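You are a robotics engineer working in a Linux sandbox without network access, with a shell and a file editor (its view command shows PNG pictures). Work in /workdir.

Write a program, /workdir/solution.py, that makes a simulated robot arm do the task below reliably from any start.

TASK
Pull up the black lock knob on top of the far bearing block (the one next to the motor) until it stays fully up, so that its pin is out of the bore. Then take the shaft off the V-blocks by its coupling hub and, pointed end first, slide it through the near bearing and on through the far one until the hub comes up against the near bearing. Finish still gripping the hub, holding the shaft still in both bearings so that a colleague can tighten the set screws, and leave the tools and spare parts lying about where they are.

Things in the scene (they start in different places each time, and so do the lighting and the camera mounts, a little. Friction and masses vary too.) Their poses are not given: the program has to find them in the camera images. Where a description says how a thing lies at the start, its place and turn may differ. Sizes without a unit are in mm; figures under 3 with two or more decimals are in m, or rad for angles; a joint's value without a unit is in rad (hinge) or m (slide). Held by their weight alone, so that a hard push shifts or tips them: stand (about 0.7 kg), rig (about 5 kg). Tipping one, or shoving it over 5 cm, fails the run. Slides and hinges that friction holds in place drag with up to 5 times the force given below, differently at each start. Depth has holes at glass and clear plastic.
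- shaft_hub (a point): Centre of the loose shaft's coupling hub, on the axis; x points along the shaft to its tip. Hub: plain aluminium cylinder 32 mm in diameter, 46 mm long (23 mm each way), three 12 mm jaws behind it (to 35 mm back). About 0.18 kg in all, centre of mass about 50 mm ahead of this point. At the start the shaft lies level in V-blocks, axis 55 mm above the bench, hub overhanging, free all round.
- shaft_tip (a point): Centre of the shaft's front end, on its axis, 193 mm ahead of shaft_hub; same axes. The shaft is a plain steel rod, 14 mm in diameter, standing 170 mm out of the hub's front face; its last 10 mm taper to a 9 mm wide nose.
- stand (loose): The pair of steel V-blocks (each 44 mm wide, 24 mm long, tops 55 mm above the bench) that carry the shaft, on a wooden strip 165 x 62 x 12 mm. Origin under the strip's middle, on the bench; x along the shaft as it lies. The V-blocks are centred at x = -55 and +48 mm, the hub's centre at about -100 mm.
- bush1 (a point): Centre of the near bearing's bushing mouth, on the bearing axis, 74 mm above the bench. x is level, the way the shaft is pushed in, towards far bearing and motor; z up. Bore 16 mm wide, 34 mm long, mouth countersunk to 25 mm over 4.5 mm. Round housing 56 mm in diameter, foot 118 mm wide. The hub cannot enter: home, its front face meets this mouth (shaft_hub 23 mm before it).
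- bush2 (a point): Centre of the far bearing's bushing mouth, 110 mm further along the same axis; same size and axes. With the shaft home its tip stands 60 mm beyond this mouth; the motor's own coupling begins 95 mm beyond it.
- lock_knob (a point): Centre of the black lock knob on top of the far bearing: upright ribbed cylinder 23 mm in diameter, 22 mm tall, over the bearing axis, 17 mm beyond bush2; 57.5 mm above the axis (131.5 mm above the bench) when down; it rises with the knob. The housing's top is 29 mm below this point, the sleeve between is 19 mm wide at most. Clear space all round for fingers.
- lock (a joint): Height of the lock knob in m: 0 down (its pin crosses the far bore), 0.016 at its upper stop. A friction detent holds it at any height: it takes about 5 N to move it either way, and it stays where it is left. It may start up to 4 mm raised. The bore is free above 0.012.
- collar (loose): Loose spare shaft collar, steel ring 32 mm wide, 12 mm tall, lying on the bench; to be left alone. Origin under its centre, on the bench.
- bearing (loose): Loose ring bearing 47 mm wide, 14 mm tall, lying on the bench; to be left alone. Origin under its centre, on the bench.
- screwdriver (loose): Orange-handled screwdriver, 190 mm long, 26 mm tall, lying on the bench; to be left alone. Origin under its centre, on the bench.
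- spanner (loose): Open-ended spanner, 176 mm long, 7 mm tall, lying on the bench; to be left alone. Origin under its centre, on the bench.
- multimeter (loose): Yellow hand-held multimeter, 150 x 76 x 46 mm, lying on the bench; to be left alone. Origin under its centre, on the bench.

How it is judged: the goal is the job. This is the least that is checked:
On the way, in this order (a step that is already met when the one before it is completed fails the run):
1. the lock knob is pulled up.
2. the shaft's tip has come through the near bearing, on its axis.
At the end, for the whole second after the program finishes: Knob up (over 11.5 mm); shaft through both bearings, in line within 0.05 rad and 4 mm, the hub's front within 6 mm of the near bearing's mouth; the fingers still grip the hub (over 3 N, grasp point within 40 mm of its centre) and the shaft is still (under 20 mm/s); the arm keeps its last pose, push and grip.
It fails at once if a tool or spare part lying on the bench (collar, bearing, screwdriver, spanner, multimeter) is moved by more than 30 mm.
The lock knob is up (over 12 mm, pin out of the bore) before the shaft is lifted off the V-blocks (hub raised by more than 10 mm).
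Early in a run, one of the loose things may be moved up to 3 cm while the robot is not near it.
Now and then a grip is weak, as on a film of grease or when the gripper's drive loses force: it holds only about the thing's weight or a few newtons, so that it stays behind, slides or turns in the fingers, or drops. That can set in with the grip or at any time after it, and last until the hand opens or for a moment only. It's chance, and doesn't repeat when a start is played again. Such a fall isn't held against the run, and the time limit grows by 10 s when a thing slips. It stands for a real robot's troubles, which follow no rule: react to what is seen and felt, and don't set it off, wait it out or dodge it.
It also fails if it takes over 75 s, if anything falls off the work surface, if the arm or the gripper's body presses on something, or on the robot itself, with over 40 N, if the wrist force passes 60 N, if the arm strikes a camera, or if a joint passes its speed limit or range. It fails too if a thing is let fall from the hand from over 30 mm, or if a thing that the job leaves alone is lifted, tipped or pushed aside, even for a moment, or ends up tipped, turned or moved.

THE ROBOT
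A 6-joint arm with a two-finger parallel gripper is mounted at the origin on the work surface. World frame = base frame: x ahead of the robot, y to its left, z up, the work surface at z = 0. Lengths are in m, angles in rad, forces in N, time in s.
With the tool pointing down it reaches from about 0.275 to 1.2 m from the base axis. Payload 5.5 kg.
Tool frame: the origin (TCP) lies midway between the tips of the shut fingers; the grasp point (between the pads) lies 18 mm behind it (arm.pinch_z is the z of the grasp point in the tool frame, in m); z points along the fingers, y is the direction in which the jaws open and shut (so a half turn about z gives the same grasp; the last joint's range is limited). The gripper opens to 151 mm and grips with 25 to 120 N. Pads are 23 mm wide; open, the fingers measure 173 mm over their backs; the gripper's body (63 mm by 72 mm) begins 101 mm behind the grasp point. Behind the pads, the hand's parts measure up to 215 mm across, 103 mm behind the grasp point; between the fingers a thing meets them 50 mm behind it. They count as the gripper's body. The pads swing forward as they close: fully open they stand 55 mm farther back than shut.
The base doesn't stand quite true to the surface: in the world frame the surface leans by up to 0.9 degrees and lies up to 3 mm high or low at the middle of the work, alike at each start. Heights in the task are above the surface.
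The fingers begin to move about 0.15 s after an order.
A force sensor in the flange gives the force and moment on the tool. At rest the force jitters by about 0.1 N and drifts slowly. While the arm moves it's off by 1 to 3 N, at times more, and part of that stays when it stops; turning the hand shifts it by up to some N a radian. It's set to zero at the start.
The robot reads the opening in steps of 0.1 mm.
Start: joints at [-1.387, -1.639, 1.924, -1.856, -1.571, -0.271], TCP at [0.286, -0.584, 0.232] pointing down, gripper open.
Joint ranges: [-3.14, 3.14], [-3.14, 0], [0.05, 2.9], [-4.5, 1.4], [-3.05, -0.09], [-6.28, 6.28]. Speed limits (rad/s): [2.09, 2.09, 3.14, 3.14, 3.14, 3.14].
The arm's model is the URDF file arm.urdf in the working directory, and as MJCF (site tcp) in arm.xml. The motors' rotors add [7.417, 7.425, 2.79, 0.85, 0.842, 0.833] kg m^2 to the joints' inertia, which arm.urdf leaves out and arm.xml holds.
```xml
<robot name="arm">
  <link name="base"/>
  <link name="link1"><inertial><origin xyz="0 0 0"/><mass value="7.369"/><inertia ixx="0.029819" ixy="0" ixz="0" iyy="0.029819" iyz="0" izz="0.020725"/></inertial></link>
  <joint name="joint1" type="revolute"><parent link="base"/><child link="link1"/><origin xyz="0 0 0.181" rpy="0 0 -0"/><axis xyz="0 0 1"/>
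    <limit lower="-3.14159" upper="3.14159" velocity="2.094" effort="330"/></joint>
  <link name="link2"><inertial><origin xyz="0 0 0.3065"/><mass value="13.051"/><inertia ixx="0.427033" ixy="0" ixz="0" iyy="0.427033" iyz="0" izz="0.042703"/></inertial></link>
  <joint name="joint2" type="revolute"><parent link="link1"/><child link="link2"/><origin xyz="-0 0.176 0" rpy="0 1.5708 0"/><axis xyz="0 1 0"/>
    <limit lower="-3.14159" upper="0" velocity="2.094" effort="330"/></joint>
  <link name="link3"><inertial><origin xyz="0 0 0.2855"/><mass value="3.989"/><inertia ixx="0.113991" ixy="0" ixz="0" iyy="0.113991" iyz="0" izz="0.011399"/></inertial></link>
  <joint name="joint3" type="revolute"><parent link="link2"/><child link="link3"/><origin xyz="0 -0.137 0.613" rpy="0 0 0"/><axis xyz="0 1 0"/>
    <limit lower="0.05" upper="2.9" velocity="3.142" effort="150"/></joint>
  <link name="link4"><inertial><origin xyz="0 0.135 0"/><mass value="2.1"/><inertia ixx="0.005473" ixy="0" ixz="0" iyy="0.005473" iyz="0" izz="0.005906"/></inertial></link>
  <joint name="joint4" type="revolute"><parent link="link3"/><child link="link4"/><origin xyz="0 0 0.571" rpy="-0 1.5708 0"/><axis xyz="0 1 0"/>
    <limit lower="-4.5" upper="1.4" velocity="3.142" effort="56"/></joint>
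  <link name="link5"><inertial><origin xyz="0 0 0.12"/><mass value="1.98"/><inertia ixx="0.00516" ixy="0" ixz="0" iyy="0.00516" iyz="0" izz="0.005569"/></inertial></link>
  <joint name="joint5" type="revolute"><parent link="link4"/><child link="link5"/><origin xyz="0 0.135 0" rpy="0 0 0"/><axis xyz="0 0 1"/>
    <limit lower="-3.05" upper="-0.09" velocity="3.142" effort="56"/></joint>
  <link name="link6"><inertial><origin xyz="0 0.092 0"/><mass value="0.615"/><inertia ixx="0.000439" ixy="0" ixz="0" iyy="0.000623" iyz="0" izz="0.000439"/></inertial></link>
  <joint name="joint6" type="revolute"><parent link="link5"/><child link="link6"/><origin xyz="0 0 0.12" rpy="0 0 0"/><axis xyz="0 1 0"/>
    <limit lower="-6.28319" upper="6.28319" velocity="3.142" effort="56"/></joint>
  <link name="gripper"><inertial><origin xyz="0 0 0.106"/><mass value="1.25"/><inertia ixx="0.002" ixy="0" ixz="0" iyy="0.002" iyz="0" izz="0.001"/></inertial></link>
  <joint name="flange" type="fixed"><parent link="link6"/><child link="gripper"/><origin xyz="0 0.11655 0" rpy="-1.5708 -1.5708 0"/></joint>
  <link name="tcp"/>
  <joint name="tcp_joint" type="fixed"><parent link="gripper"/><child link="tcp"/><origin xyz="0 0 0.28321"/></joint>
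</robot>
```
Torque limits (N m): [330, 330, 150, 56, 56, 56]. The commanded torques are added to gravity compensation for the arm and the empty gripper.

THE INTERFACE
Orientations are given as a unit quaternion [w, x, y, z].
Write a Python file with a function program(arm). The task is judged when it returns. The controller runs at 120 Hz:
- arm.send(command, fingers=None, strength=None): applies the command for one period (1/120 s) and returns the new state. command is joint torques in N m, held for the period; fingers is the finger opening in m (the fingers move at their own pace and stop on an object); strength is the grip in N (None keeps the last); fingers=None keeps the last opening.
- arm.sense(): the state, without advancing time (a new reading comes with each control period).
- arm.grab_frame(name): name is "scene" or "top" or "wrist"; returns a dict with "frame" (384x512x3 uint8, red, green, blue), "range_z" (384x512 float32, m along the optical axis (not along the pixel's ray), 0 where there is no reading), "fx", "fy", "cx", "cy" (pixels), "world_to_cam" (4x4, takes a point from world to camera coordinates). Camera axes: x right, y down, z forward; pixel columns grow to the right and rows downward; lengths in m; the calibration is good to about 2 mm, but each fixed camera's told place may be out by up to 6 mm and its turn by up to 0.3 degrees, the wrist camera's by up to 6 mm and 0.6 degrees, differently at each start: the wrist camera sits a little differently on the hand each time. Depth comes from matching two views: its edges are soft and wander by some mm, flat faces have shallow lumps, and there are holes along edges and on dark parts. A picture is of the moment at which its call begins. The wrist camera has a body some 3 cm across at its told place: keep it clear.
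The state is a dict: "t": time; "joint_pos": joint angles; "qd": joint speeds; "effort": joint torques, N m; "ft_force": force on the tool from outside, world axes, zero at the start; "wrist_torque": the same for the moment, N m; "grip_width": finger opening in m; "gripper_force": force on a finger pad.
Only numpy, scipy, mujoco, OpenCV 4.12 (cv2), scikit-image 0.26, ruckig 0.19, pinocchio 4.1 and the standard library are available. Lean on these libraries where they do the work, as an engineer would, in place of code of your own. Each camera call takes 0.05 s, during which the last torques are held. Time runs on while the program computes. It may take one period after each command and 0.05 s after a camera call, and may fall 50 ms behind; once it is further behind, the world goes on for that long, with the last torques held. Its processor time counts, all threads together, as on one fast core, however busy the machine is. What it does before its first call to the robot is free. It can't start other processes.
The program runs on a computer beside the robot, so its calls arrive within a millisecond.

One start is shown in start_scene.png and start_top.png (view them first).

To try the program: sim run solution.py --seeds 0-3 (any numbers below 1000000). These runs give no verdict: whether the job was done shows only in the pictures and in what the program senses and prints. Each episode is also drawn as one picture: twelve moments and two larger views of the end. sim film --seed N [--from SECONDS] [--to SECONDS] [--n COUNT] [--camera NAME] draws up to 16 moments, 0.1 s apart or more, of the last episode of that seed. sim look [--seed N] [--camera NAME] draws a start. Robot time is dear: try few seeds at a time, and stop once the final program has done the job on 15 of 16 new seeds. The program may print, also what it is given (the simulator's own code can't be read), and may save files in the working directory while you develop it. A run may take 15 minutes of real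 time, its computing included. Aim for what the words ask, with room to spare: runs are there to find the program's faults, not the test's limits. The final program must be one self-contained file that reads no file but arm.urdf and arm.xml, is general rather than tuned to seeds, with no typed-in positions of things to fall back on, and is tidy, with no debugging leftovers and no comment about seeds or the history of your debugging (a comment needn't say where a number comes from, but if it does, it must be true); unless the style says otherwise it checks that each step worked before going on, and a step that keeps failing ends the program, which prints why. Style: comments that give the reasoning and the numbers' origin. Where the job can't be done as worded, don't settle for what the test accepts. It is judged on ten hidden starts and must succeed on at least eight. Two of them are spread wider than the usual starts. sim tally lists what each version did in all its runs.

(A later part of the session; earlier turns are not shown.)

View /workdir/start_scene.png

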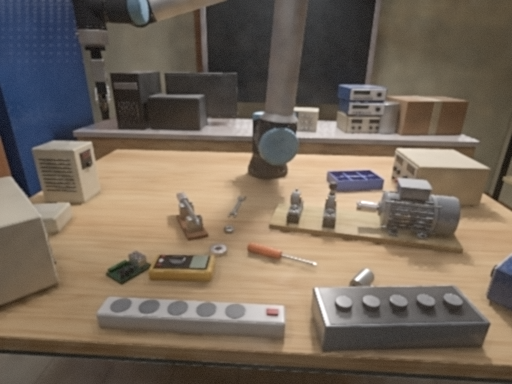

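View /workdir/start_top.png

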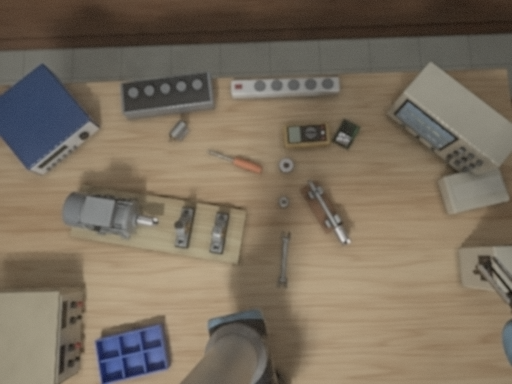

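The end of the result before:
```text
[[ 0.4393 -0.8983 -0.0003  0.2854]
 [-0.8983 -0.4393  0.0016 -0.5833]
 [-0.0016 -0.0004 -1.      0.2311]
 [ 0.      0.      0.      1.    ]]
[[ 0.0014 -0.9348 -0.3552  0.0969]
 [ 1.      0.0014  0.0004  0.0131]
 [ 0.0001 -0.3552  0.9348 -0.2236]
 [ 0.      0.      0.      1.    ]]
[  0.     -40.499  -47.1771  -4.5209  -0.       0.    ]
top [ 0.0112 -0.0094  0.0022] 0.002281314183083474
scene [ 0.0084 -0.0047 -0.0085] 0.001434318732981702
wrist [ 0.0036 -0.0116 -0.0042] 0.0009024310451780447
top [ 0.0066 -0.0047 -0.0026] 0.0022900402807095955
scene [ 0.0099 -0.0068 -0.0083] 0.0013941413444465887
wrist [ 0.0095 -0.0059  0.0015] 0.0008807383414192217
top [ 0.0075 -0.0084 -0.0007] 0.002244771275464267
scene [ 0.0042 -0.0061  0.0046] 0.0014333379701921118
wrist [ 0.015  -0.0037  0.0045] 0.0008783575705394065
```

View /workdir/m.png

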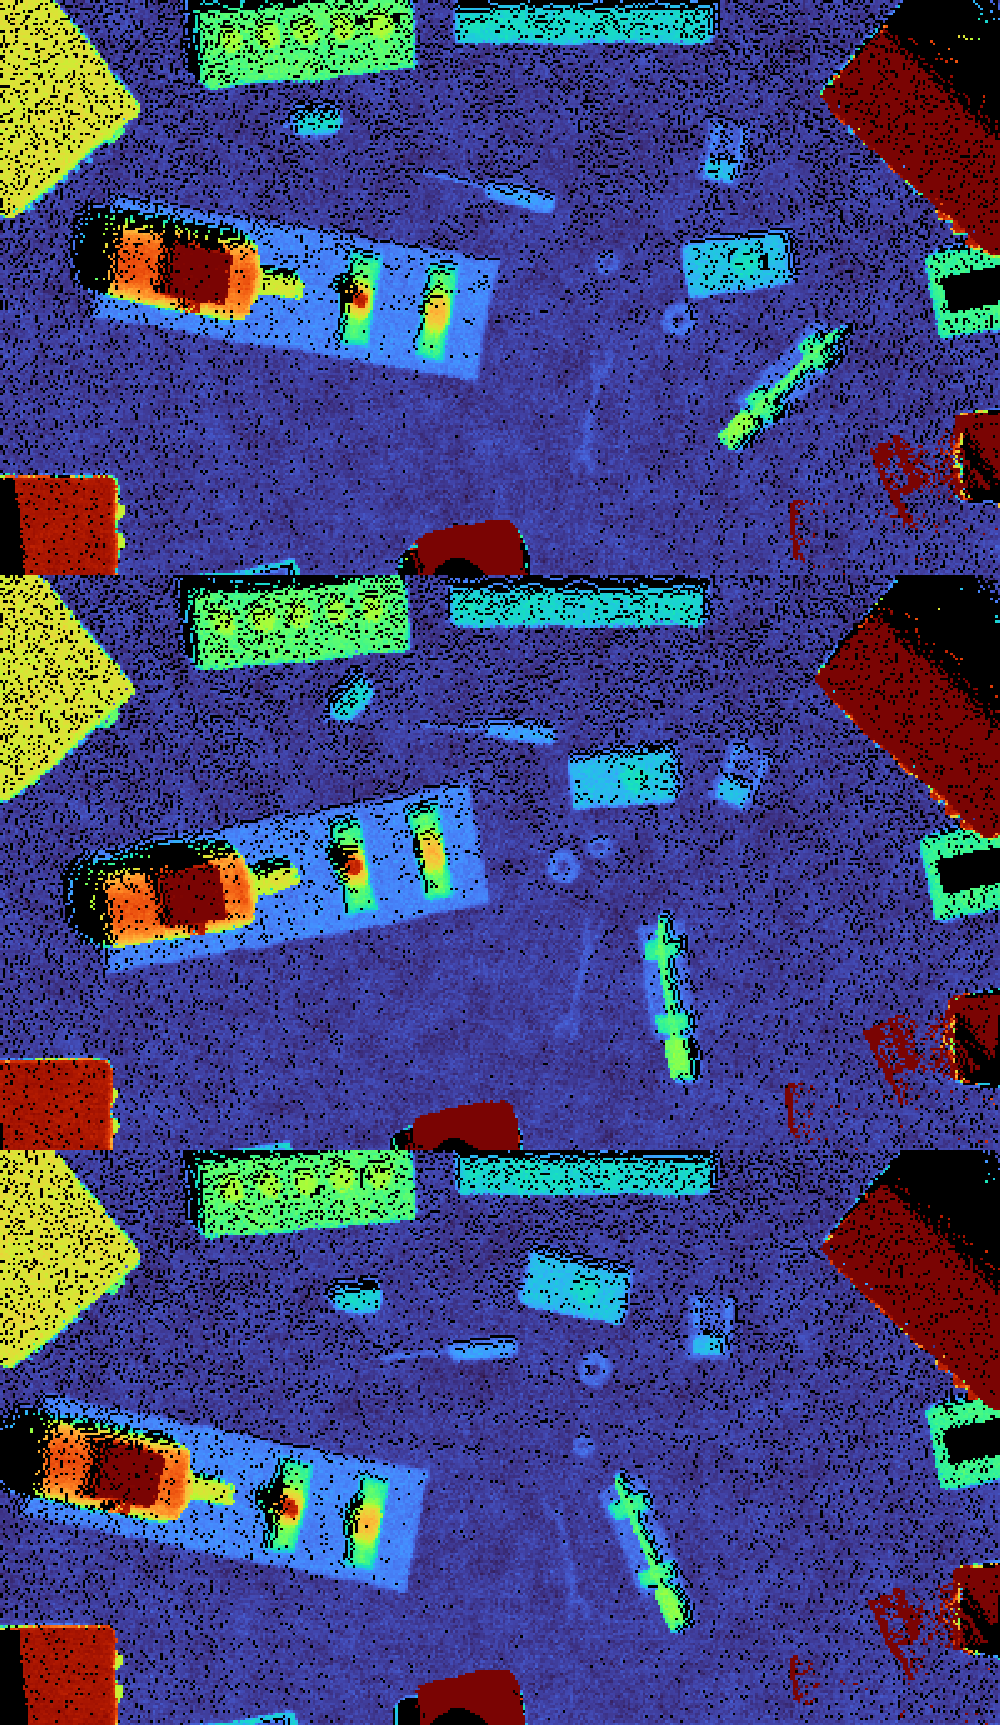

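```bash
cd /workdir/dev; cat > cap1.py <<'E'
import numpy as np, pickle, time, os, mujoco, cv2
from scipy.spatial.transform import Rotation as Rot
from scipy import ndimage
DT=1/120
def cloud(f,step=1):
    z=f['range_z'][::step,::step]; v,u=np.nonzero(z>0); z=z[v,u]
    P=np.c_[(u*step-f['cx'])/f['fx']*z,(v*step-f['cy'])/f['fy']*z,z]
    T=np.linalg.inv(f['world_to_cam'])
    return P@T[:3,:3].T+T[:3,3]
def plane(P):
    P=P[(abs(P[:,2])<.03)&(P[:,0]>.2)&(P[:,0]<.9)&(abs(P[:,1])<.7)][::7]
    A=np.c_[P[:,:2],np.ones(len(P))];k=np.ones(len(P),bool)
    for tol in (.01,.007,.005,.005,.005):
        c=np.linalg.lstsq(A[k],P[k,2],rcond=None)[0]; k=abs(P[:,2]-A@c)<tol
    return c
C=.004;O=np.array([-.1,-1.]);N=(350,500)
def hmap(P):
    c=plane(P);h=P[:,2]-P[:,:2]@c[:2]-c[2]
    ij=((P[:,:2]-O)/C+.5).astype(int);k=(ij>=0).all(1)&(ij<N).all(1)&(h>-.02)&(h<.25)
    H=np.full(N,-1,np.float32);np.maximum.at(H,tuple(ij[k].T),h[k].astype(np.float32));H[H<-.5]=np.nan
    return H
def match(H,T,lo,hi):
    c=np.argwhere((H>lo)&(H<hi));c=c[(c.sum(1)%2==0)&(c>60).all(1)&(c<np.array(N)-60).all(1)]
    f=c@[N[1],1];best=(9,);Hf=H.ravel()
    for a in np.arange(0,2*np.pi,np.pi/45):
        o=np.round(T[:,:2]@np.array([[np.cos(a),np.sin(a)],[-np.sin(a),np.cos(a)]])/C).astype(int)@[N[1],1]
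        e=np.nan_to_num(np.minimum(abs(Hf[f[:,None]+o]-T[:,2].astype(np.float32))/.025,1),nan=.5).mean(1)
        i=e.argmin()
        if e[i]<best[0]:best=(e[i],O+c[i]*C,a)
    return best
RIG=np.array([(x,y,z) for x0 in(0,-110) for x in (x0-8,x0+8) for y,z in((-45,60),(-15,98),(15,98),(45,60))]+[(0,0,142),(-110,0,102)]+[(x,y,15) for x in(-150,-70,-45,50) for y in(-45,0,45)]+[(x,0,90) for x in(90,105)]+[(x,y,125) for x in(170,200) for y in (-20,20)])/1e3
SH=np.array([(x,y,69) for x in(-15,0,15) for y in(-6,6)]+[(x,0,61) for x in range(35,190,12)]+[(x,y,0) for x in (-15,10,185) for y in(-34,34)]+[(x,y,10) for x in (80,100,120) for y in(-24,24)]+[(-55,0,0),(215,0,0)])/1e3
class R:
    def __init__(s,arm):
        s.m=mujoco.MjModel.from_xml_path('arm.xml');s.d=mujoco.MjData(s.m);s.arm=arm;s.s=arm.sense();s.q=s.s['joint_pos'].copy();s.v=np.zeros(6);s.I=np.zeros(6);s.log=[]
    def fk(s,q):
        s.d.qpos[:]=q;mujoco.mj_kinematics(s.m,s.d);mujoco.mj_comPos(s.m,s.d);J=np.zeros((6,6));mujoco.mj_jacSite(s.m,s.d,J[:3],J[3:],0)
        return s.d.site_xpos[0].copy(),s.d.site_xmat[0].reshape(3,3).copy(),J
    def step(s,p,Rm,**k):
        q=s.q.copy()
        for _ in range(2):
            p0,R0,J=s.fk(q);q+=np.linalg.solve(J,np.r_[p-p0,Rot.from_matrix(Rm@R0.T).as_rotvec()])
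        v=(q-s.q)/DT;a=(v-s.v)/DT;e=s.q-s.s['joint_pos'];ed=(v+s.v)/2-s.s['qd']
        s.d.qpos[:]=s.s['joint_pos'];s.d.qvel[:]=v;mujoco.mj_forward(s.m,s.d);b=s.d.qfrc_bias.copy();M=np.zeros((6,6));mujoco.mj_fullM(s.m,M,s.d.qM) if hasattr(s.d,'qM') else mujoco.mj_fullM(s.m,s.d,M)
        s.d.qvel[:]=0;mujoco.mj_forward(s.m,s.d);b-=s.d.qfrc_bias
        s.I+=M@e*4000*DT
        tau=M@(a+700*e+48*ed)+b+s.I
        s.log.append(np.r_[s.s['t'],e,v,tau-M@a-b,s.s['ft_force'],s.s['wrist_torque'],s.s['qd'],s.s['effort']-s.d.qfrc_bias,s.s['grip_width']])
        s.q=q;s.v=v;s.s=s.arm.send(tau,**k)
    def go(s,p,Rm,T,**k):
        p0,R0,_=s.fk(s.q);rv=Rot.from_matrix(Rm@R0.T).as_rotvec();n=int(T/DT)
        for i in range(1,n+1):
            u=i/n;u=u**3*(10-15*u+6*u*u);s.step(p0+u*(p-p0),Rot.from_rotvec(rv*u).as_matrix()@R0,**k)
        for i in range(30):s.step(p,Rm)
def down(y,t=0):return np.array([[np.cos(y),np.sin(y),0],[np.sin(y),-np.cos(y),0],[0,0,-1]])@Rot.from_euler('y',t).as_matrix()
def program(arm):
    r=R(arm);out={'top':arm.grab_frame('top'),'v':[]};t=time.process_time()
    H=hmap(cloud(out['top']));rig=match(H,RIG,.125,.155);sh=match(H,SH,.062,.08);print(rig,sh,time.process_time()-t,arm.sense()['t']);out['rig']=rig;out['sh']=sh
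    r.s=arm.sense()
    def view(c,yaw,h,T,ahead=.04,t=0):
        Rm=down(yaw,t);r.go(np.r_[c,.07]-Rm@[ahead,0,h-.07],Rm,T);f=arm.grab_frame('wrist');f['q']=r.s['joint_pos'];out['v'].append(f);r.s=arm.sense()
    p,Rm,_=r.fk(r.q);r.go(p+[.05,.1,.05],Rm,.8)
    u=np.array([np.cos(sh[2]),np.sin(sh[2])])
    view(sh[1]+.07*u,sh[2],.2,2,.01);view(sh[1]+.03*u,sh[2],.14,1.)
    r.go(r.fk(r.q)[0]+[0,0,.09],down(sh[2]),.7)
    u=np.array([np.cos(rig[2]),np.sin(rig[2])]);c=rig[1]-.055*u
    view(c,rig[2],.19,2.5,.01);view(c,rig[2]-1.57,.19,1.5,.01);view(c,rig[2]-3.14,.19,1.5,.01);view(c,rig[2]-3.14,.19,1.5,.01,-.4)
    out['log']=np.array(r.log)
    pickle.dump(out,open(f'data/c1_{rig[1][0]:.3f}_{rig[1][1]:.3f}.pkl','wb'))
E
cd ..; python -c "import mujoco;print(mujoco.__version__, mujoco.mj_fullM.__doc__)"; sim run dev/cap1.py --seeds 0-1
```

```text
3.10.0 mj_fullM(m: mujoco._structs.MjModel, d: mujoco._structs.MjData, dst: typing.Annotated[numpy.typing.NDArray[numpy.float64], "[m, n]", "flags.writeable", "flags.c_contiguous"]) -> None

Convert sparse inertia matrix into full (i.e. dense) matrix.

seed 0: stopped at 0.05 s: the program stopped with an error, or used up its computing time (0.05 s)
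  peaks (forces smoothed over 0.04 s; joint_speed as a share of its limit): {'wrist_N': 0.02, 'joint_speed': 0.0}
  printed:
    Traceback (most recent call last):
      File "/workdir/dev/cap1.py", line 62, in program
        p,Rm,_=r.fk(r.q);r.go(p+[.05,.1,.05],Rm,.8)
                         ~~~~^^^^^^^^^^^^^^^^^^^^^^
      File "/workdir/dev/cap1.py", line 53, in go
        u=i/n;u=u**3*(10-15*u+6*u*u);s.step(p0+u*(p-p0),Rot.from_rotvec(rv*u).as_matrix()@R0,**k)
                                     ~~~~~~^^^^^^^^^^^^^^^^^^^^^^^^^^^^^^^^^^^^^^^^^^^^^^^^^^^^^^
      File "/workdir/dev/cap1.py", line 44, in step
        s.d.qpos[:]=s.s['joint_pos'];s.d.qvel[:]=v;mujoco.mj_forward(s.m,s.d);b=s.d.qfrc_bias.copy();M=np.zeros((6,6));mujoco.mj_fullM(s.m,M,s.d.qM) if hasattr(s.d,'qM') else mujoco.mj_fullM(s.m,s.d,M)
                                                                                                                       ~~~~~~~~~~~~~~~^^^^^^^^^^^^^^
    TypeError: mj_fullM(): incompatible function arguments. The following argument types are supported:
        1. (m: mujoco._structs.MjModel, d: mujoco._structs.MjData, dst: typing.Annotated[numpy.typing.NDArray[numpy.float64], "[m, n]", "flags.writeable", "flags.c_contiguous"]) -> None
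    
    Invoked with: <mujoco._structs.MjModel object at 0x7efff770b070>, array([[0., 0., 0., 0., 0., 0.],
           [0., 0., 0., 0., 0., 0.],
           [0., 0., 0., 0., 0., 0.],
           [0., 0., 0., 0., 0., 0.],
           [0., 0., 0., 0., 0., 0.],
           [0., 0., 0., 0., 0., 0.]]), array([ 1.04605873e+01,  1.35650461e+01, -1.19217414e+00,  5.91619836e+00,
            1.93764095e+00,  2.38051898e-01,  9.85556019e-01,  4.42152622e-01,
            2.17882633e-01,  5.83809777e-02,  9.17123988e-01,  8.03231548e-08,
            4.47089267e-07,  4.18730402e-07,  2.09544291e-01,  8.34623000e-01,
           -2.99789101e-08,  1.06929315e-07,  1.82261602e-07, -1.04509184e-07,
           -1.62299777e-03])
    (np.float32(0.211219), array([0.504, 0.292]), np.float64(1.3962634015954636)) (np.float32(0.081493445), array([ 0.376, -0.236]), np.float64(0.4188790204786391)) 0.07268502499999996 0.05
seed 1: stopped at 0.05 s: the program stopped with an error, or used up its computing time (0.05 s)
  peaks (forces smoothed over 0.04 s; joint_speed as a share of its limit): {'wrist_N': 0.02, 'joint_speed': 0.0}
  printed:
    Traceback (most recent call last):
      File "/workdir/dev/cap1.py", line 62, in program
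        p,Rm,_=r.fk(r.q);r.go(p+[.05,.1,.05],Rm,.8)
                         ~~~~^^^^^^^^^^^^^^^^^^^^^^
      File "/workdir/dev/cap1.py", line 53, in go
        u=i/n;u=u**3*(10-15*u+6*u*u);s.step(p0+u*(p-p0),Rot.from_rotvec(rv*u).as_matrix()@R0,**k)
                                     ~~~~~~^^^^^^^^^^^^^^^^^^^^^^^^^^^^^^^^^^^^^^^^^^^^^^^^^^^^^^
      File "/workdir/dev/cap1.py", line 44, in step
        s.d.qpos[:]=s.s['joint_pos'];s.d.qvel[:]=v;mujoco.mj_forward(s.m,s.d);b=s.d.qfrc_bias.copy();M=np.zeros((6,6));mujoco.mj_fullM(s.m,M,s.d.qM) if hasattr(s.d,'qM') else mujoco.mj_fullM(s.m,s.d,M)
                                                                                                                       ~~~~~~~~~~~~~~~^^^^^^^^^^^^^^
    TypeError: mj_fullM(): incompatible function arguments. The following argument types are supported:
        1. (m: mujoco._structs.MjModel, d: mujoco._structs.MjData, dst: typing.Annotated[numpy.typing.NDArray[numpy.float64], "[m, n]", "flags.writeable", "flags.c_contiguous"]) -> None
    
    Invoked with: <mujoco._structs.MjModel object at 0x7fea83f1fd30>, array([[0., 0., 0., 0., 0., 0.],
           [0., 0., 0., 0., 0., 0.],
           [0., 0., 0., 0., 0., 0.],
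           [0., 0., 0., 0., 0., 0.],
           [0., 0., 0., 0., 0., 0.],
           [0., 0., 0., 0., 0., 0.]]), array([ 1.04606191e+01,  1.35650998e+01, -1.19217799e+00,  5.91619822e+00,
            1.93766776e+00,  2.38048714e-01,  9.85556019e-01,  4.42152556e-01,
            2.17884931e-01,  5.83807109e-02,  9.17123988e-01,  3.50657079e-08,
            1.95180354e-07,  1.82801646e-07,  2.09545807e-01,  8.34623000e-01,
           -2.99793805e-08,  1.08757652e-07,  1.84089773e-07, -1.02680848e-07,
           -1.62299779e-03])
    (np.float32(0.19957429), array([0.596, 0.2  ]), np.float64(1.8151424220741028)) (np.float32(0.109647185), array([ 0.332, -0.248]), np.float64(0.13962634015954636)) 0.06744425099999996 0.05
2 run
```

```bash
cd /workdir; sed -i "s/mujoco.mj_fullM(s.m,M,s.d.qM) if hasattr(s.d,'qM') else //" dev/cap1.py; sim run dev/cap1.py --seeds 0-1; cd dev; python -c "
from util import *
for p in sorted(glob.glob('../data/c1*'))[:1]:
  d=pickle.load(open(p,'rb'));v=d['v']
  cv2.imwrite('../m.png',np.vstack([np.hstack([pair(v[i]),pair(v[i+1])]) for i in (0,2,4)]))
"
```

View /workdir/m.png

```text
seed 0: ran (15.15 s)
  peaks (forces smoothed over 0.04 s; joint_speed as a share of its limit): {'wrist_N': 2.08, 'joint_speed': 0.63}
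  printed:
    (np.float32(0.211219), array([0.504, 0.292]), np.float64(1.3962634015954636)) (np.float32(0.081493445), array([ 0.376, -0.236]), np.float64(0.4188790204786391)) 0.07597904900000002 0.05
seed 1: ran (15.15 s)
  peaks (forces smoothed over 0.04 s; joint_speed as a share of its limit): {'wrist_N': 2.06, 'joint_speed': 0.63}
  printed:
    (np.float32(0.19957429), array([0.596, 0.2  ]), np.float64(1.8151424220741028)) (np.float32(0.109647185), array([ 0.332, -0.248]), np.float64(0.13962634015954636)) 0.07600801899999998 0.05
seed 0 drawn, picture: /workdir/pics/film_7_0.png
seed 1 drawn, picture: /workdir/pics/film_7_1.png
2 run
```

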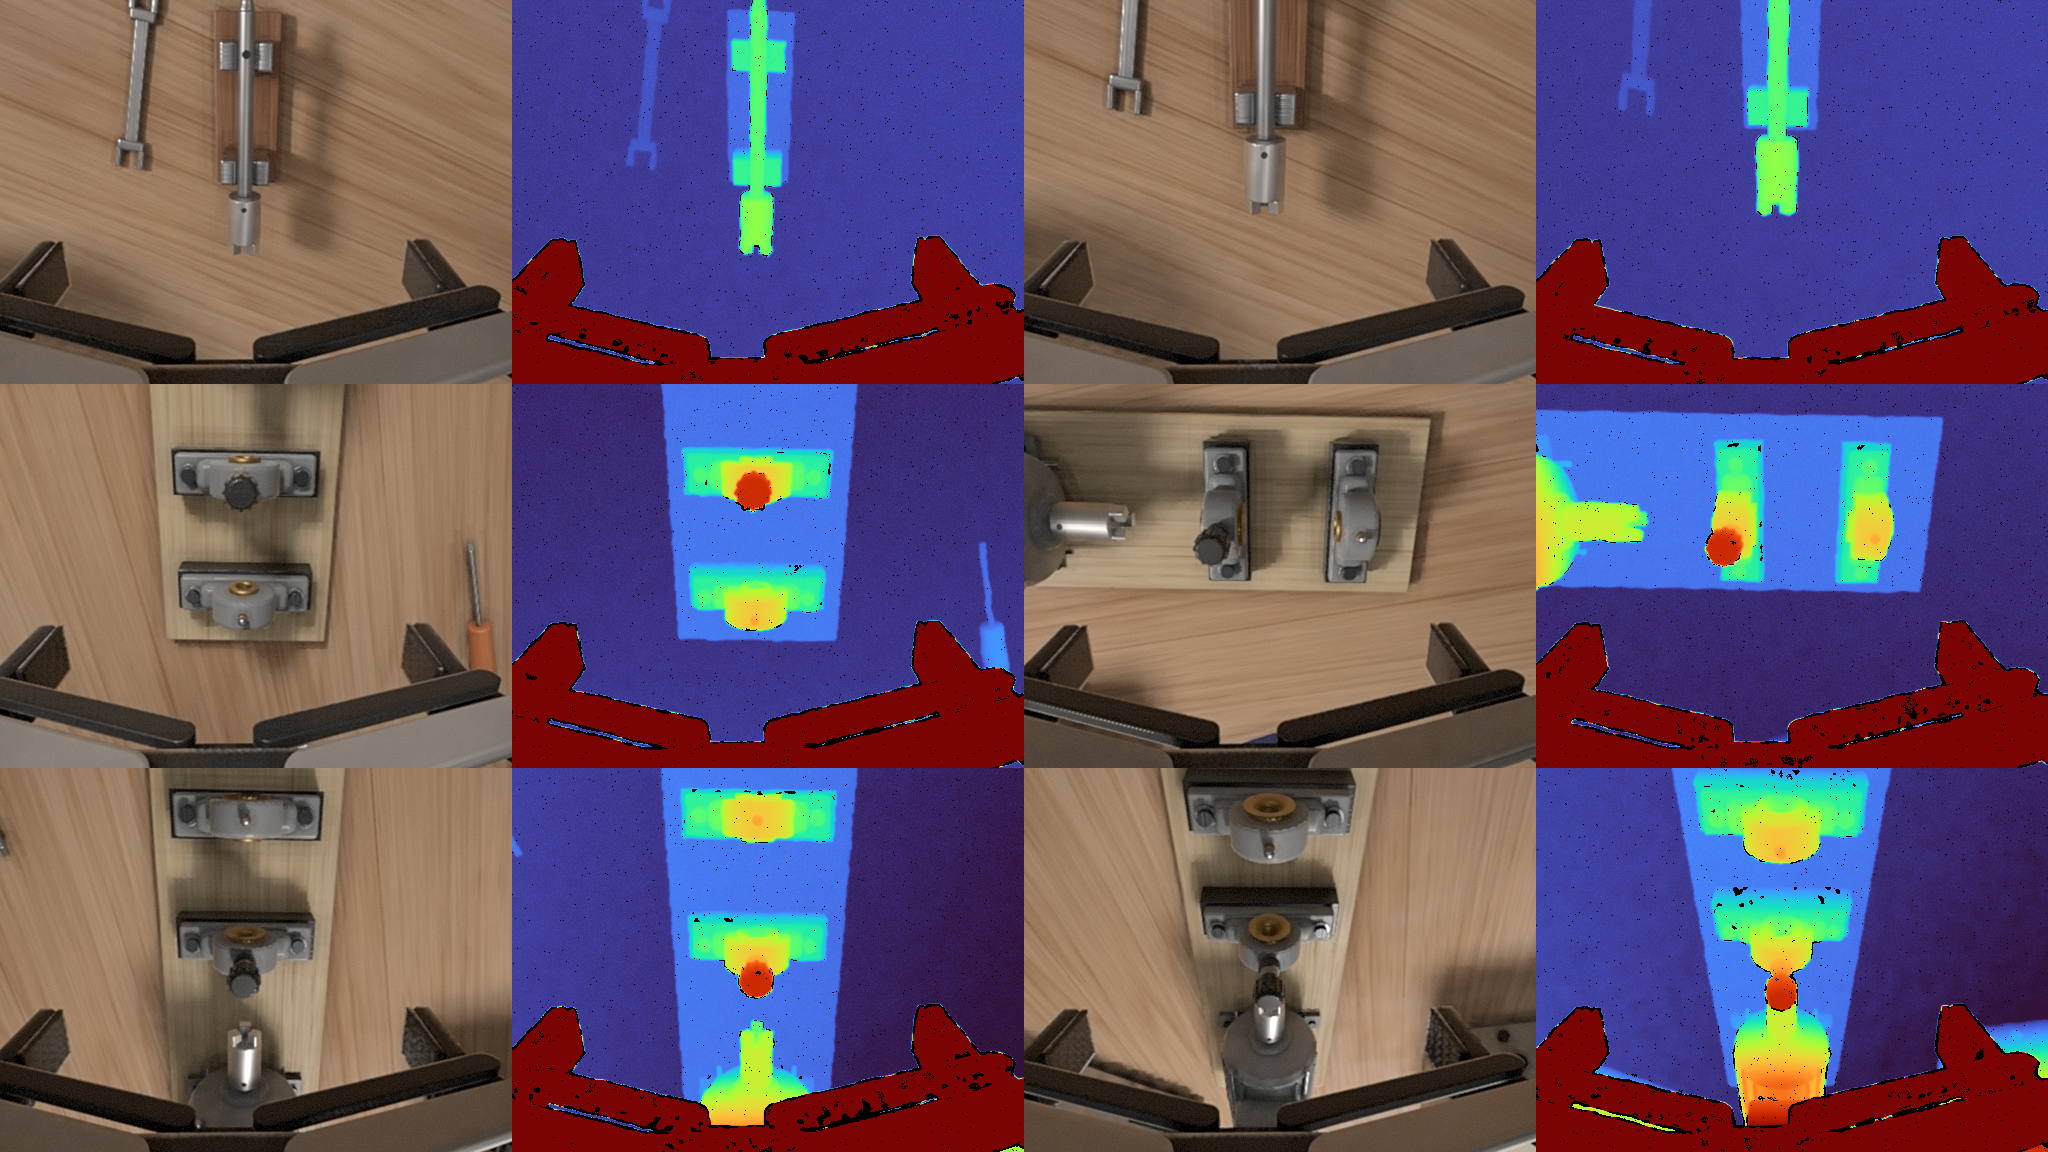

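```bash
cd /workdir/dev; cat >> util.py <<'E'
def plot(series,W=1400,Hh=170,x=None):
    cols=[(0,0,255),(0,160,0),(255,0,0),(0,170,200),(200,0,200),(120,120,0)]
    out=[]
    for name,Y in series:
        Y=np.asarray(Y,float).reshape(len(Y),-1); im=np.full((Hh,W,3),255,np.uint8); lo,hi=Y.min(),Y.max()+1e-9
        xx=np.arange(len(Y)) if x is None else x; X=(xx-xx[0])/(xx[-1]-xx[0])*(W-1)
        if x is not None:
            for t in range(int(xx[0])+1,int(xx[-1])+1):
                u=int((t-xx[0])/(xx[-1]-xx[0])*(W-1)); cv2.line(im,(u,0),(u,Hh),(230,230,230)); cv2.putText(im,str(t),(u,Hh-3),0,.35,(90,90,90))
        z=int(Hh-5-(0-lo)/(hi-lo)*(Hh-10)); cv2.line(im,(0,z),(W,z),(180,180,180))
        for k in range(Y.shape[1]): cv2.polylines(im,[np.c_[X,Hh-5-(Y[:,k]-lo)/(hi-lo)*(Hh-10)].astype(np.int32)],False,cols[k%6])
        cv2.putText(im,f'{name} [{lo:.4g},{hi:.4g}]',(5,14),0,.5,(0,0,0)); im[-1]=0; out.append(im)
    return np.vstack(out)
E
cat > t2.py <<'E'
from util import *
for p in sorted(glob.glob('../data/c1*')):
  d=pickle.load(open(p,'rb'));L=d['log']
  for j in range(6):
    v=L[:,7+j];k=abs(v)>.03;A=np.c_[np.sign(v),v,np.ones(len(v))][k]
    c=np.linalg.lstsq(A,L[k,13+j],rcond=None)[0];print(j,c,(A@c-L[k,13+j]).std())
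  for f in d['v']:
    P,ok=cloud(f);P=P[ok];P=P[P[:,2]<.011];A=np.c_[P[:,:2]-[.5,0],np.ones(len(P))];k=np.ones(len(P),bool)
    for tol in (.005,.003,.002,.002,.002):
        c=np.linalg.lstsq(A[k],P[k,2],rcond=None)[0]; r=P[:,2]-A@c;k=abs(r)<tol
    print(c,r[k].std())
cv2.imwrite('../m.png',plot([('e',L[:,1:7]),('v',L[:,7:13]),('tau',L[:,13:16]),('tau',L[:,16:19]),('F',L[:,19:22]),('T',L[:,22:25]),('qd err',L[:,25:31]-L[:,7:13])],x=L[:,0]))
E
python t2.py
```

View /workdir/m.png

```text
0 [0.0066 4.8721 0.0084] 0.9845231605093082
1 [0.0735 3.9795 0.0142] 1.3665307063958636
2 [0.0521 1.3639 0.0019] 0.7422479426494087
3 [0.0089 0.5026 0.0001] 0.13091991471146935
4 [0.0119 0.5065 0.0119] 0.09717638613977986
5 [0.0127 0.5257 0.0031] 0.08846727255982052
[ 0.0022 -0.0028 -0.0002] 0.0007832053643496136
[ 0.0023 -0.0027 -0.0002] 0.0007355388254986731
[-0.0011 -0.0107 -0.0012] 0.0007783576613685361
[ 0.0072 -0.0006 -0.0035] 0.000777585698678153
[ 0.0172 -0.009  -0.0014] 0.0007784674725307489
[ 0.0178 -0.0093 -0.0001] 0.0007369593400411676
0 [0.0554 4.7565 0.0142] 1.06873310170274
1 [0.0795 4.1522 0.0396] 1.4006261430895282
2 [0.0524 1.4112 0.0098] 0.6793463234861632
3 [0.0082 0.5241 0.0005] 0.11803278730596567
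4 [0.0049 0.5385 0.0049] 0.1049235346531542
5 [0.0172 0.5201 0.0082] 0.08973701520929449
[ 0.0047 -0.0075 -0.0014] 0.0007836154853640092
[ 0.0046 -0.0075 -0.0015] 0.0007374020597078388
[ 0.0061 -0.0135 -0.001 ] 0.0007842270214067544
[ 0.0045 -0.0078 -0.0015] 0.0007709206444494598
[ 0.0101 -0.0062 -0.0024] 0.000778879701513702
[ 0.0114 -0.0061 -0.0015] 0.00073549571344922
```

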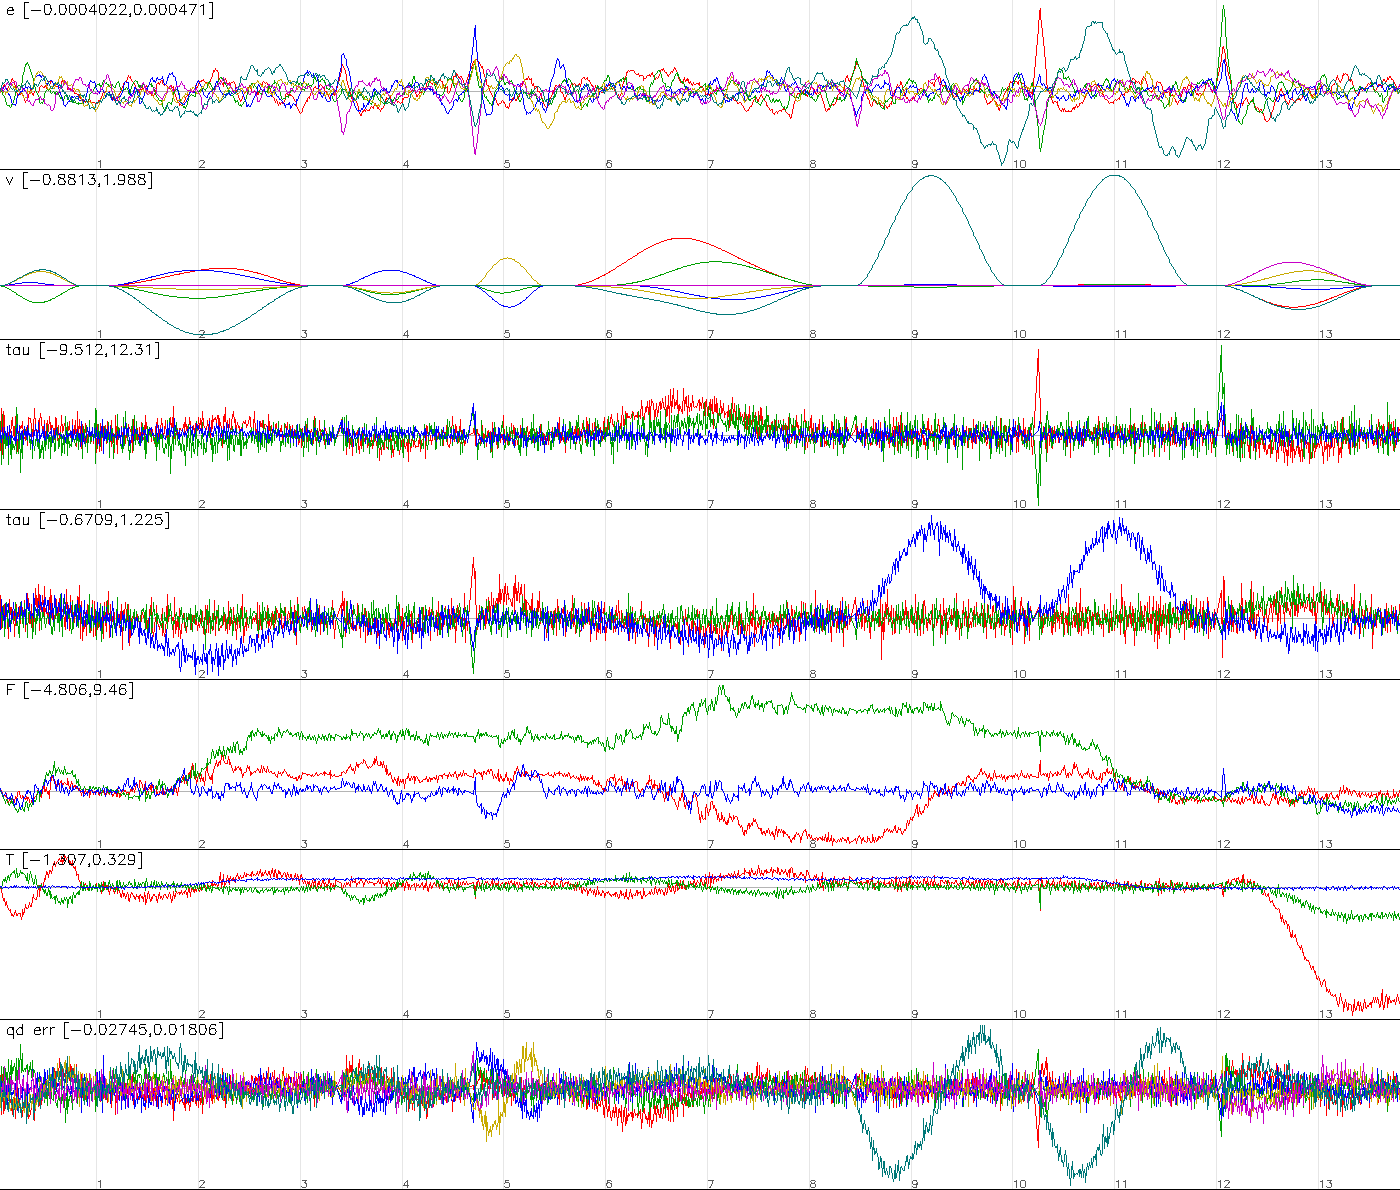

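```bash
cd /workdir/dev; cat > t3.py <<'E'
from util import *
from scipy.optimize import least_squares
from scipy.spatial.transform import Rotation as Rot
def level(f):
    P,ok=cloud(f);P=P[ok];Q=P[P[:,2]<.011];A=np.c_[Q[:,:2],np.ones(len(Q))];k=np.ones(len(Q),bool)
    for tol in (.005,.003,.002,.002,.002):
        c=np.linalg.lstsq(A[k],Q[k,2],rcond=None)[0]; r=Q[:,2]-A@c;k=abs(r)<tol
    R=Rot.from_rotvec([c[1],-c[0],0]).as_matrix(); return (P-[0,0,c[2]])@R
def scat(P,a,b,lo,hi,s=4000,c=None):
    W,H=((np.array(hi)-lo)*s).astype(int); im=np.full((H,W,3),255,np.uint8)
    for t in np.arange(np.ceil(lo[0]*100),hi[0]*100): im[:,min(W-1,int((t/100-lo[0])*s))]=(200 if t else 0)
    for t in np.arange(np.ceil(lo[1]*100),hi[1]*100): im[min(H-1,int((t/100-lo[1])*s))]=(200 if t else 0)
    for Q,col in zip(P,[(0,0,255),(0,160,0),(255,0,0),(0,0,0)]):
        u=((Q[:,a]-lo[0])*s).astype(int);v=((Q[:,b]-lo[1])*s).astype(int);k=(u>=0)&(u<W)&(v>=0)&(v<H); im[v[k],u[k]]=col
    return im[::-1]
if __name__=='__main__':
 for p in sorted(glob.glob('../data/c1*')):
  d=pickle.load(open(p,'rb'));_,c,a=d['rig'];Ps=[]
  for f in d['v'][2:]:
    P=level(f);P=(P-np.r_[c,0])@Rot.from_euler('z',a).as_matrix()
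    k=P[(np.hypot(P[:,0],P[:,1])<.025)&(P[:,2]>.13)&(P[:,2]<.17)];top=np.median(k[:,2]);k=k[k[:,2]>top-.002];kc=k.mean(0)
    ys=[]
    for x0 in(-.11,0):
        Q=P[(abs(P[:,0]-kc[0]-x0)<.009)&(abs(P[:,1]-kc[1])<.024)&(abs(P[:,1]-kc[1])>.005+.008*(x0==0))&(P[:,2]>.08)&(P[:,2]<.105)]
        r=least_squares(lambda p:np.hypot(Q[:,1]-p[0],Q[:,2]-p[1])-.028,[kc[1],.074],loss='cauchy',f_scale=.001);ys.append(r.x)
    print(kc,np.median(k[:,2]),np.sqrt(2*k[:,:2].var(0).sum()),ys)
    P=(P-np.r_[kc[:2],0])@Rot.from_euler('z',np.arctan2(kc[1]-ys[0][0],.11)).as_matrix()+[.127,0,0];Ps.append(P)
 cv2.imwrite('../m.png',np.vstack([scat([P[abs(P[:,1])<.006] for P in Ps],0,2,(-.06,0),(.26,.16),5000),
   np.hstack([scat([P[abs(P[:,0]-x)<.008] for P in Ps],1,2,(-.08,0),(.08001,.16),5000) for x in(.017,.127)])]))
E
python t3.py
```

View /workdir/m.png

```text
[-0.0181 -0.0012  0.1448] 0.14487597059551985 0.009015457844722751 [array([0.0009, 0.0738]), array([-0.0009,  0.0743])]
[-0.0173  0.0016  0.1449] 0.14497061823987856 0.009503286298143744 [array([0.0051, 0.0741]), array([0.0037, 0.0746])]
[-0.0157 -0.0004  0.1448] 0.14488612977612822 0.009903177633306656 [array([0.0012, 0.0741]), array([-0.0007,  0.074 ])]
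[-0.0174 -0.0004  0.1444] 0.1445189214237132 0.009978794389493569 [array([0.0015, 0.0742]), array([-0.0008,  0.0743])]
[-0.0179 -0.0134  0.1442] 0.1442920875594541 0.005787681458243401 [array([-0.0124,  0.0737]), array([-0.0191,  0.0739])]
[-0.0139 -0.0161  0.145 ] 0.1450314701966799 0.006999348951388299 [array([-0.0126,  0.0739]), array([-0.019 ,  0.0742])]
[-0.0144 -0.0187  0.1431] 0.14345932001376036 0.004668598694381646 [array([-0.0198,  0.0738]), array([-0.0268,  0.074 ])]
[-0.0142 -0.0184  0.1425] 0.14210818952424917 0.005741309729740426 [array([-0.02 ,  0.074]), array([-0.0275,  0.0739])]
```

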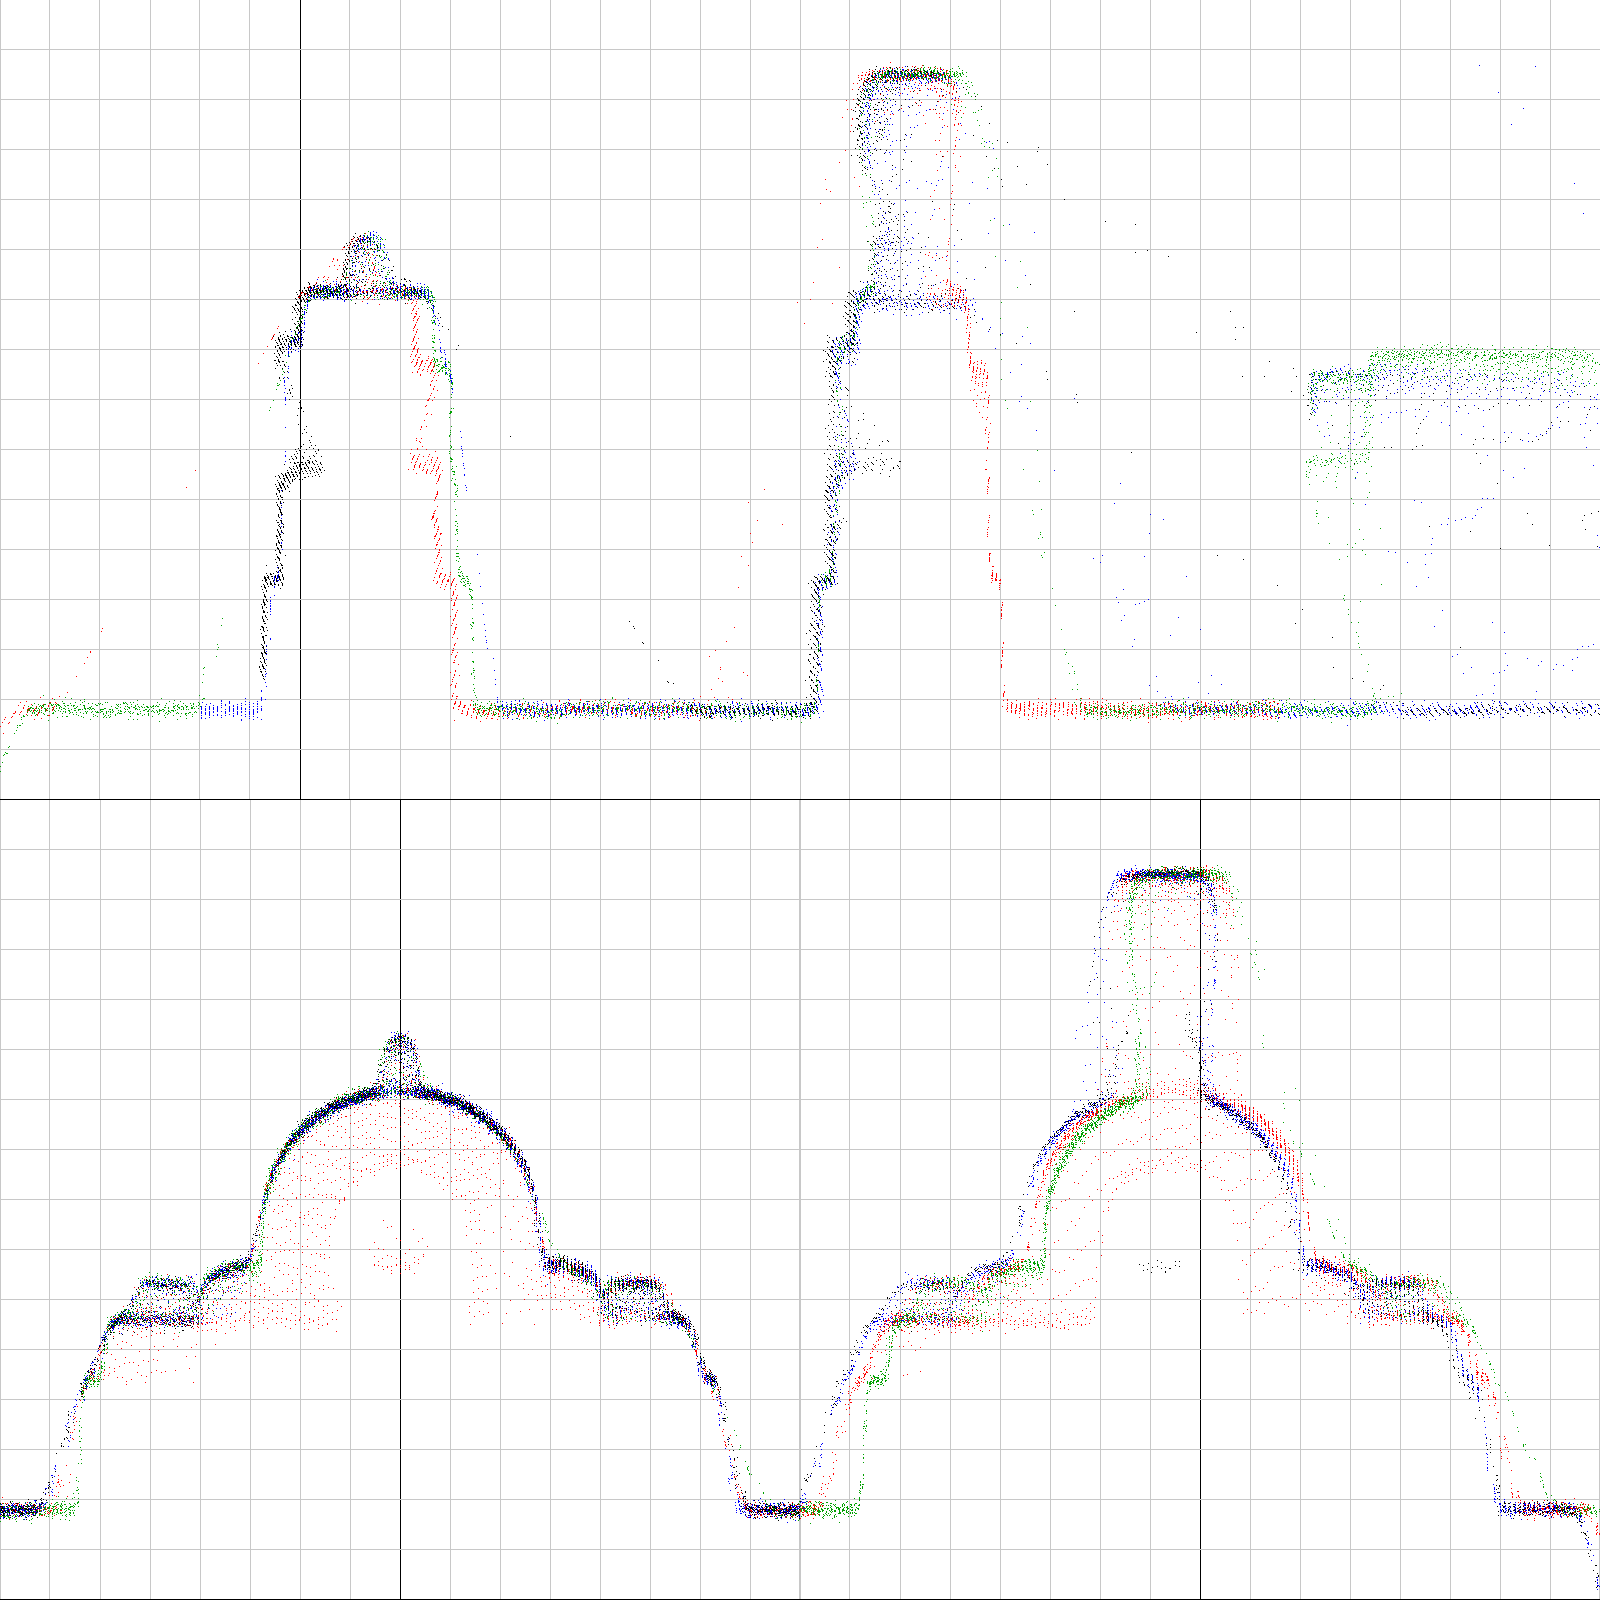

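```bash
cd /workdir; cat > solution.py <<'E'
"""Pull up the lock knob, then slide the shaft through both bearings and hold it.

1. The top camera gives the bench plane and rough poses of the rig and the shaft.
2. Three wrist views of the rig are fitted together. That gives the wrist camera's
   true mounting, the bench plane and the bearing axis in one go.
3. The knob is pulled to its stop, and its height is checked in a new picture.
4. The shaft is gripped, measured in the hand, and watched while it is carried.
5. It is pushed home with a compliant arm, and the result is checked.

Lengths are in m, angles in rad. Poses are vectors (x, y, z, yaw, pitch) in the
bench frame, whose z is the height above the bench; positive pitch dips the x axis.
The hand's pose is that of its grasp point, with x towards the wrist camera, y across
the jaws and z up the fingers, so a well held shaft has the same pose as the hand.
"""
import cv2
import mujoco
import numpy as np
import ruckig
from scipy import ndimage
from scipy.linalg import eigh
from scipy.optimize import least_squares
from scipy.spatial.transform import Rotation

# ---- Sizes from the task description. Along the rig, x = 0 at the near mouth.
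AXIS_HEIGHT = 0.074
BEARING_PITCH = 0.110
BORE_LENGTH = 0.034
HOUSING_RADIUS = 0.028
KNOB_X, KNOB_Z = 0.127, 0.1315          # its centre when down
KNOB_RADIUS, KNOB_HALF = 0.0115, 0.011
LOCK_TRAVEL = 0.016
HUB_RADIUS, HUB_HALF = 0.016, 0.023
JAWS_END = 0.035                        # behind the hub's centre
ROD_RADIUS, TIP_X = 0.007, 0.193
PAD_HALF = 0.0115
FINGER_REACH = 0.018                    # fingertips beyond the grasp point
FINGER_THICKNESS = 0.011                # (173 mm - 151 mm) / 2
# ---- Read off wrist depth pictures.
HOUSING_HALF = 0.013


class Failure(Exception):
    """A step cannot be done; the message says why."""


# =============================================================== geometry

def rigid(rotation, position):
    out = np.eye(4)
    out[:3, :3], out[:3, 3] = rotation, position
    return out


def matrix(pose):
    cy, sy, cp, sp = np.cos(pose[3]), np.sin(pose[3]), np.cos(pose[4]), np.sin(pose[4])
    return rigid([[cy * cp, -sy, cy * sp], [sy * cp, cy, sy * sp], [-sp, 0, cp]], pose[:3])


def pose_of(transform):
    """The inverse of matrix(); any roll about x is dropped."""
    x = transform[:3, 0]
    return np.r_[transform[:3, 3], np.arctan2(x[1], x[0]), -np.arcsin(x[2])]


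def apply(transform, points):
    return np.asarray(points) @ transform[:3, :3].T + transform[:3, 3]


def local(pose, points):
    """The points in the frame of the pose."""
    transform = matrix(pose)
    return (points - transform[:3, 3]) @ transform[:3, :3]


def shifted(pose, x=0.0, y=0.0, z=0.0):
    """The pose moved along its own axes."""
    return np.r_[apply(matrix(pose), [x, y, z]), pose[3:]]


def at_height(pose, z):
    return np.r_[pose[:2], z, pose[3:]]


def wrap(angle):
    return (angle + np.pi) % (2 * np.pi) - np.pi


def bench_frame(plane):
    """Bench-to-world transform for the plane z = a x + b y + c."""
    a, b, c = plane
    return rigid(Rotation.from_rotvec([b, -a, 0]).as_matrix(), [0, 0, c])


def camera_error(error):
    return rigid(Rotation.from_rotvec(error[3:]).as_matrix(), error[:3])


def thin(points, count):
    """At most count of the points, evenly spread through the list."""
    return points[np.linspace(0, len(points) - 1, min(count, len(points))).astype(int)]


# =============================================================== depth pictures

class View:
    """A depth picture as points in the camera's frame."""

    def __init__(self, picture):
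        depth = picture["range_z"]
        # Soft edges leave points in mid-air between a thing and its background. They
        # show as a jump of over 3 % of the range within 3 x 3 pixels.
        box = np.ones((3, 3), np.uint8)
        jump = cv2.dilate(depth, box) - cv2.erode(np.where(depth > 0, depth, np.float32(9)), box)
        v, u = np.nonzero((depth > 0) & (jump < 0.03 * depth))
        z = depth[v, u]
        self.points = np.c_[(u - picture["cx"]) / picture["fx"] * z,
                            (v - picture["cy"]) / picture["fy"] * z, z]
        self.to_world = np.linalg.inv(picture["world_to_cam"])

    def to_bench(self, plane, error):
        return np.linalg.inv(bench_frame(plane)) @ self.to_world @ camera_error(error)

    def cloud(self, plane, error=np.zeros(6)):
        return apply(self.to_bench(plane, error), self.points)


def fit_plane(view):
    """The bench plane as this view sees it. Lean and camera errors keep it within
    30 mm of z = 0; the narrowing gate then sheds the flat things lying on it."""
    points = apply(view.to_world, thin(view.points, 12000))
    points = points[(np.abs(points[:, 2]) < 0.03) & (points[:, 0] > 0.1)]
    if len(points) < 200:
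        raise Failure("the bench is not in the picture")
    rows = np.c_[points[:, :2], np.ones(len(points))]
    plane = np.array([0, 0, np.quantile(points[:, 2], 0.3)])
    for gate in (0.012, 0.008, 0.006, 0.005, 0.004, 0.004):
        near = np.abs(points[:, 2] - rows @ plane) < gate
        plane = np.linalg.lstsq(rows[near], points[near, 2], rcond=None)[0]
    return plane


class HeightMap:
    """Heights above the bench on a grid that covers the arm's reach ahead of it."""
    CELL = 0.004                        # a little over a top-camera pixel on the bench
    CORNER = np.array([-0.3, -1.2])
    SHAPE = (400, 600)
    CEILING = 0.2                       # higher points are the arm's, not the work's

    def __init__(self, points):
        points = points[(points[:, 2] > -0.02) & (points[:, 2] < self.CEILING)]
        cells = np.round((points[:, :2] - self.CORNER) / self.CELL).astype(int)
        inside = np.all((cells >= 0) & (cells < self.SHAPE), axis=1)
        grid = np.full(self.SHAPE, -1, np.float32)
        np.maximum.at(grid.ravel(), cells[inside] @ [self.SHAPE[1], 1], points[inside, 2].astype(np.float32))
        # Close single-cell holes; what is left unseen is mostly shadow, so low.
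        closed = cv2.morphologyEx(grid, cv2.MORPH_CLOSE, np.ones((2, 2), np.uint8))
        self.grid = np.maximum(np.where(grid > -1, grid, closed), 0)

    def heights(self, points):
        cells = (points[:, :2] - self.CORNER) / self.CELL
        return ndimage.map_coordinates(self.grid, cells.T, order=0)
E
echo
```

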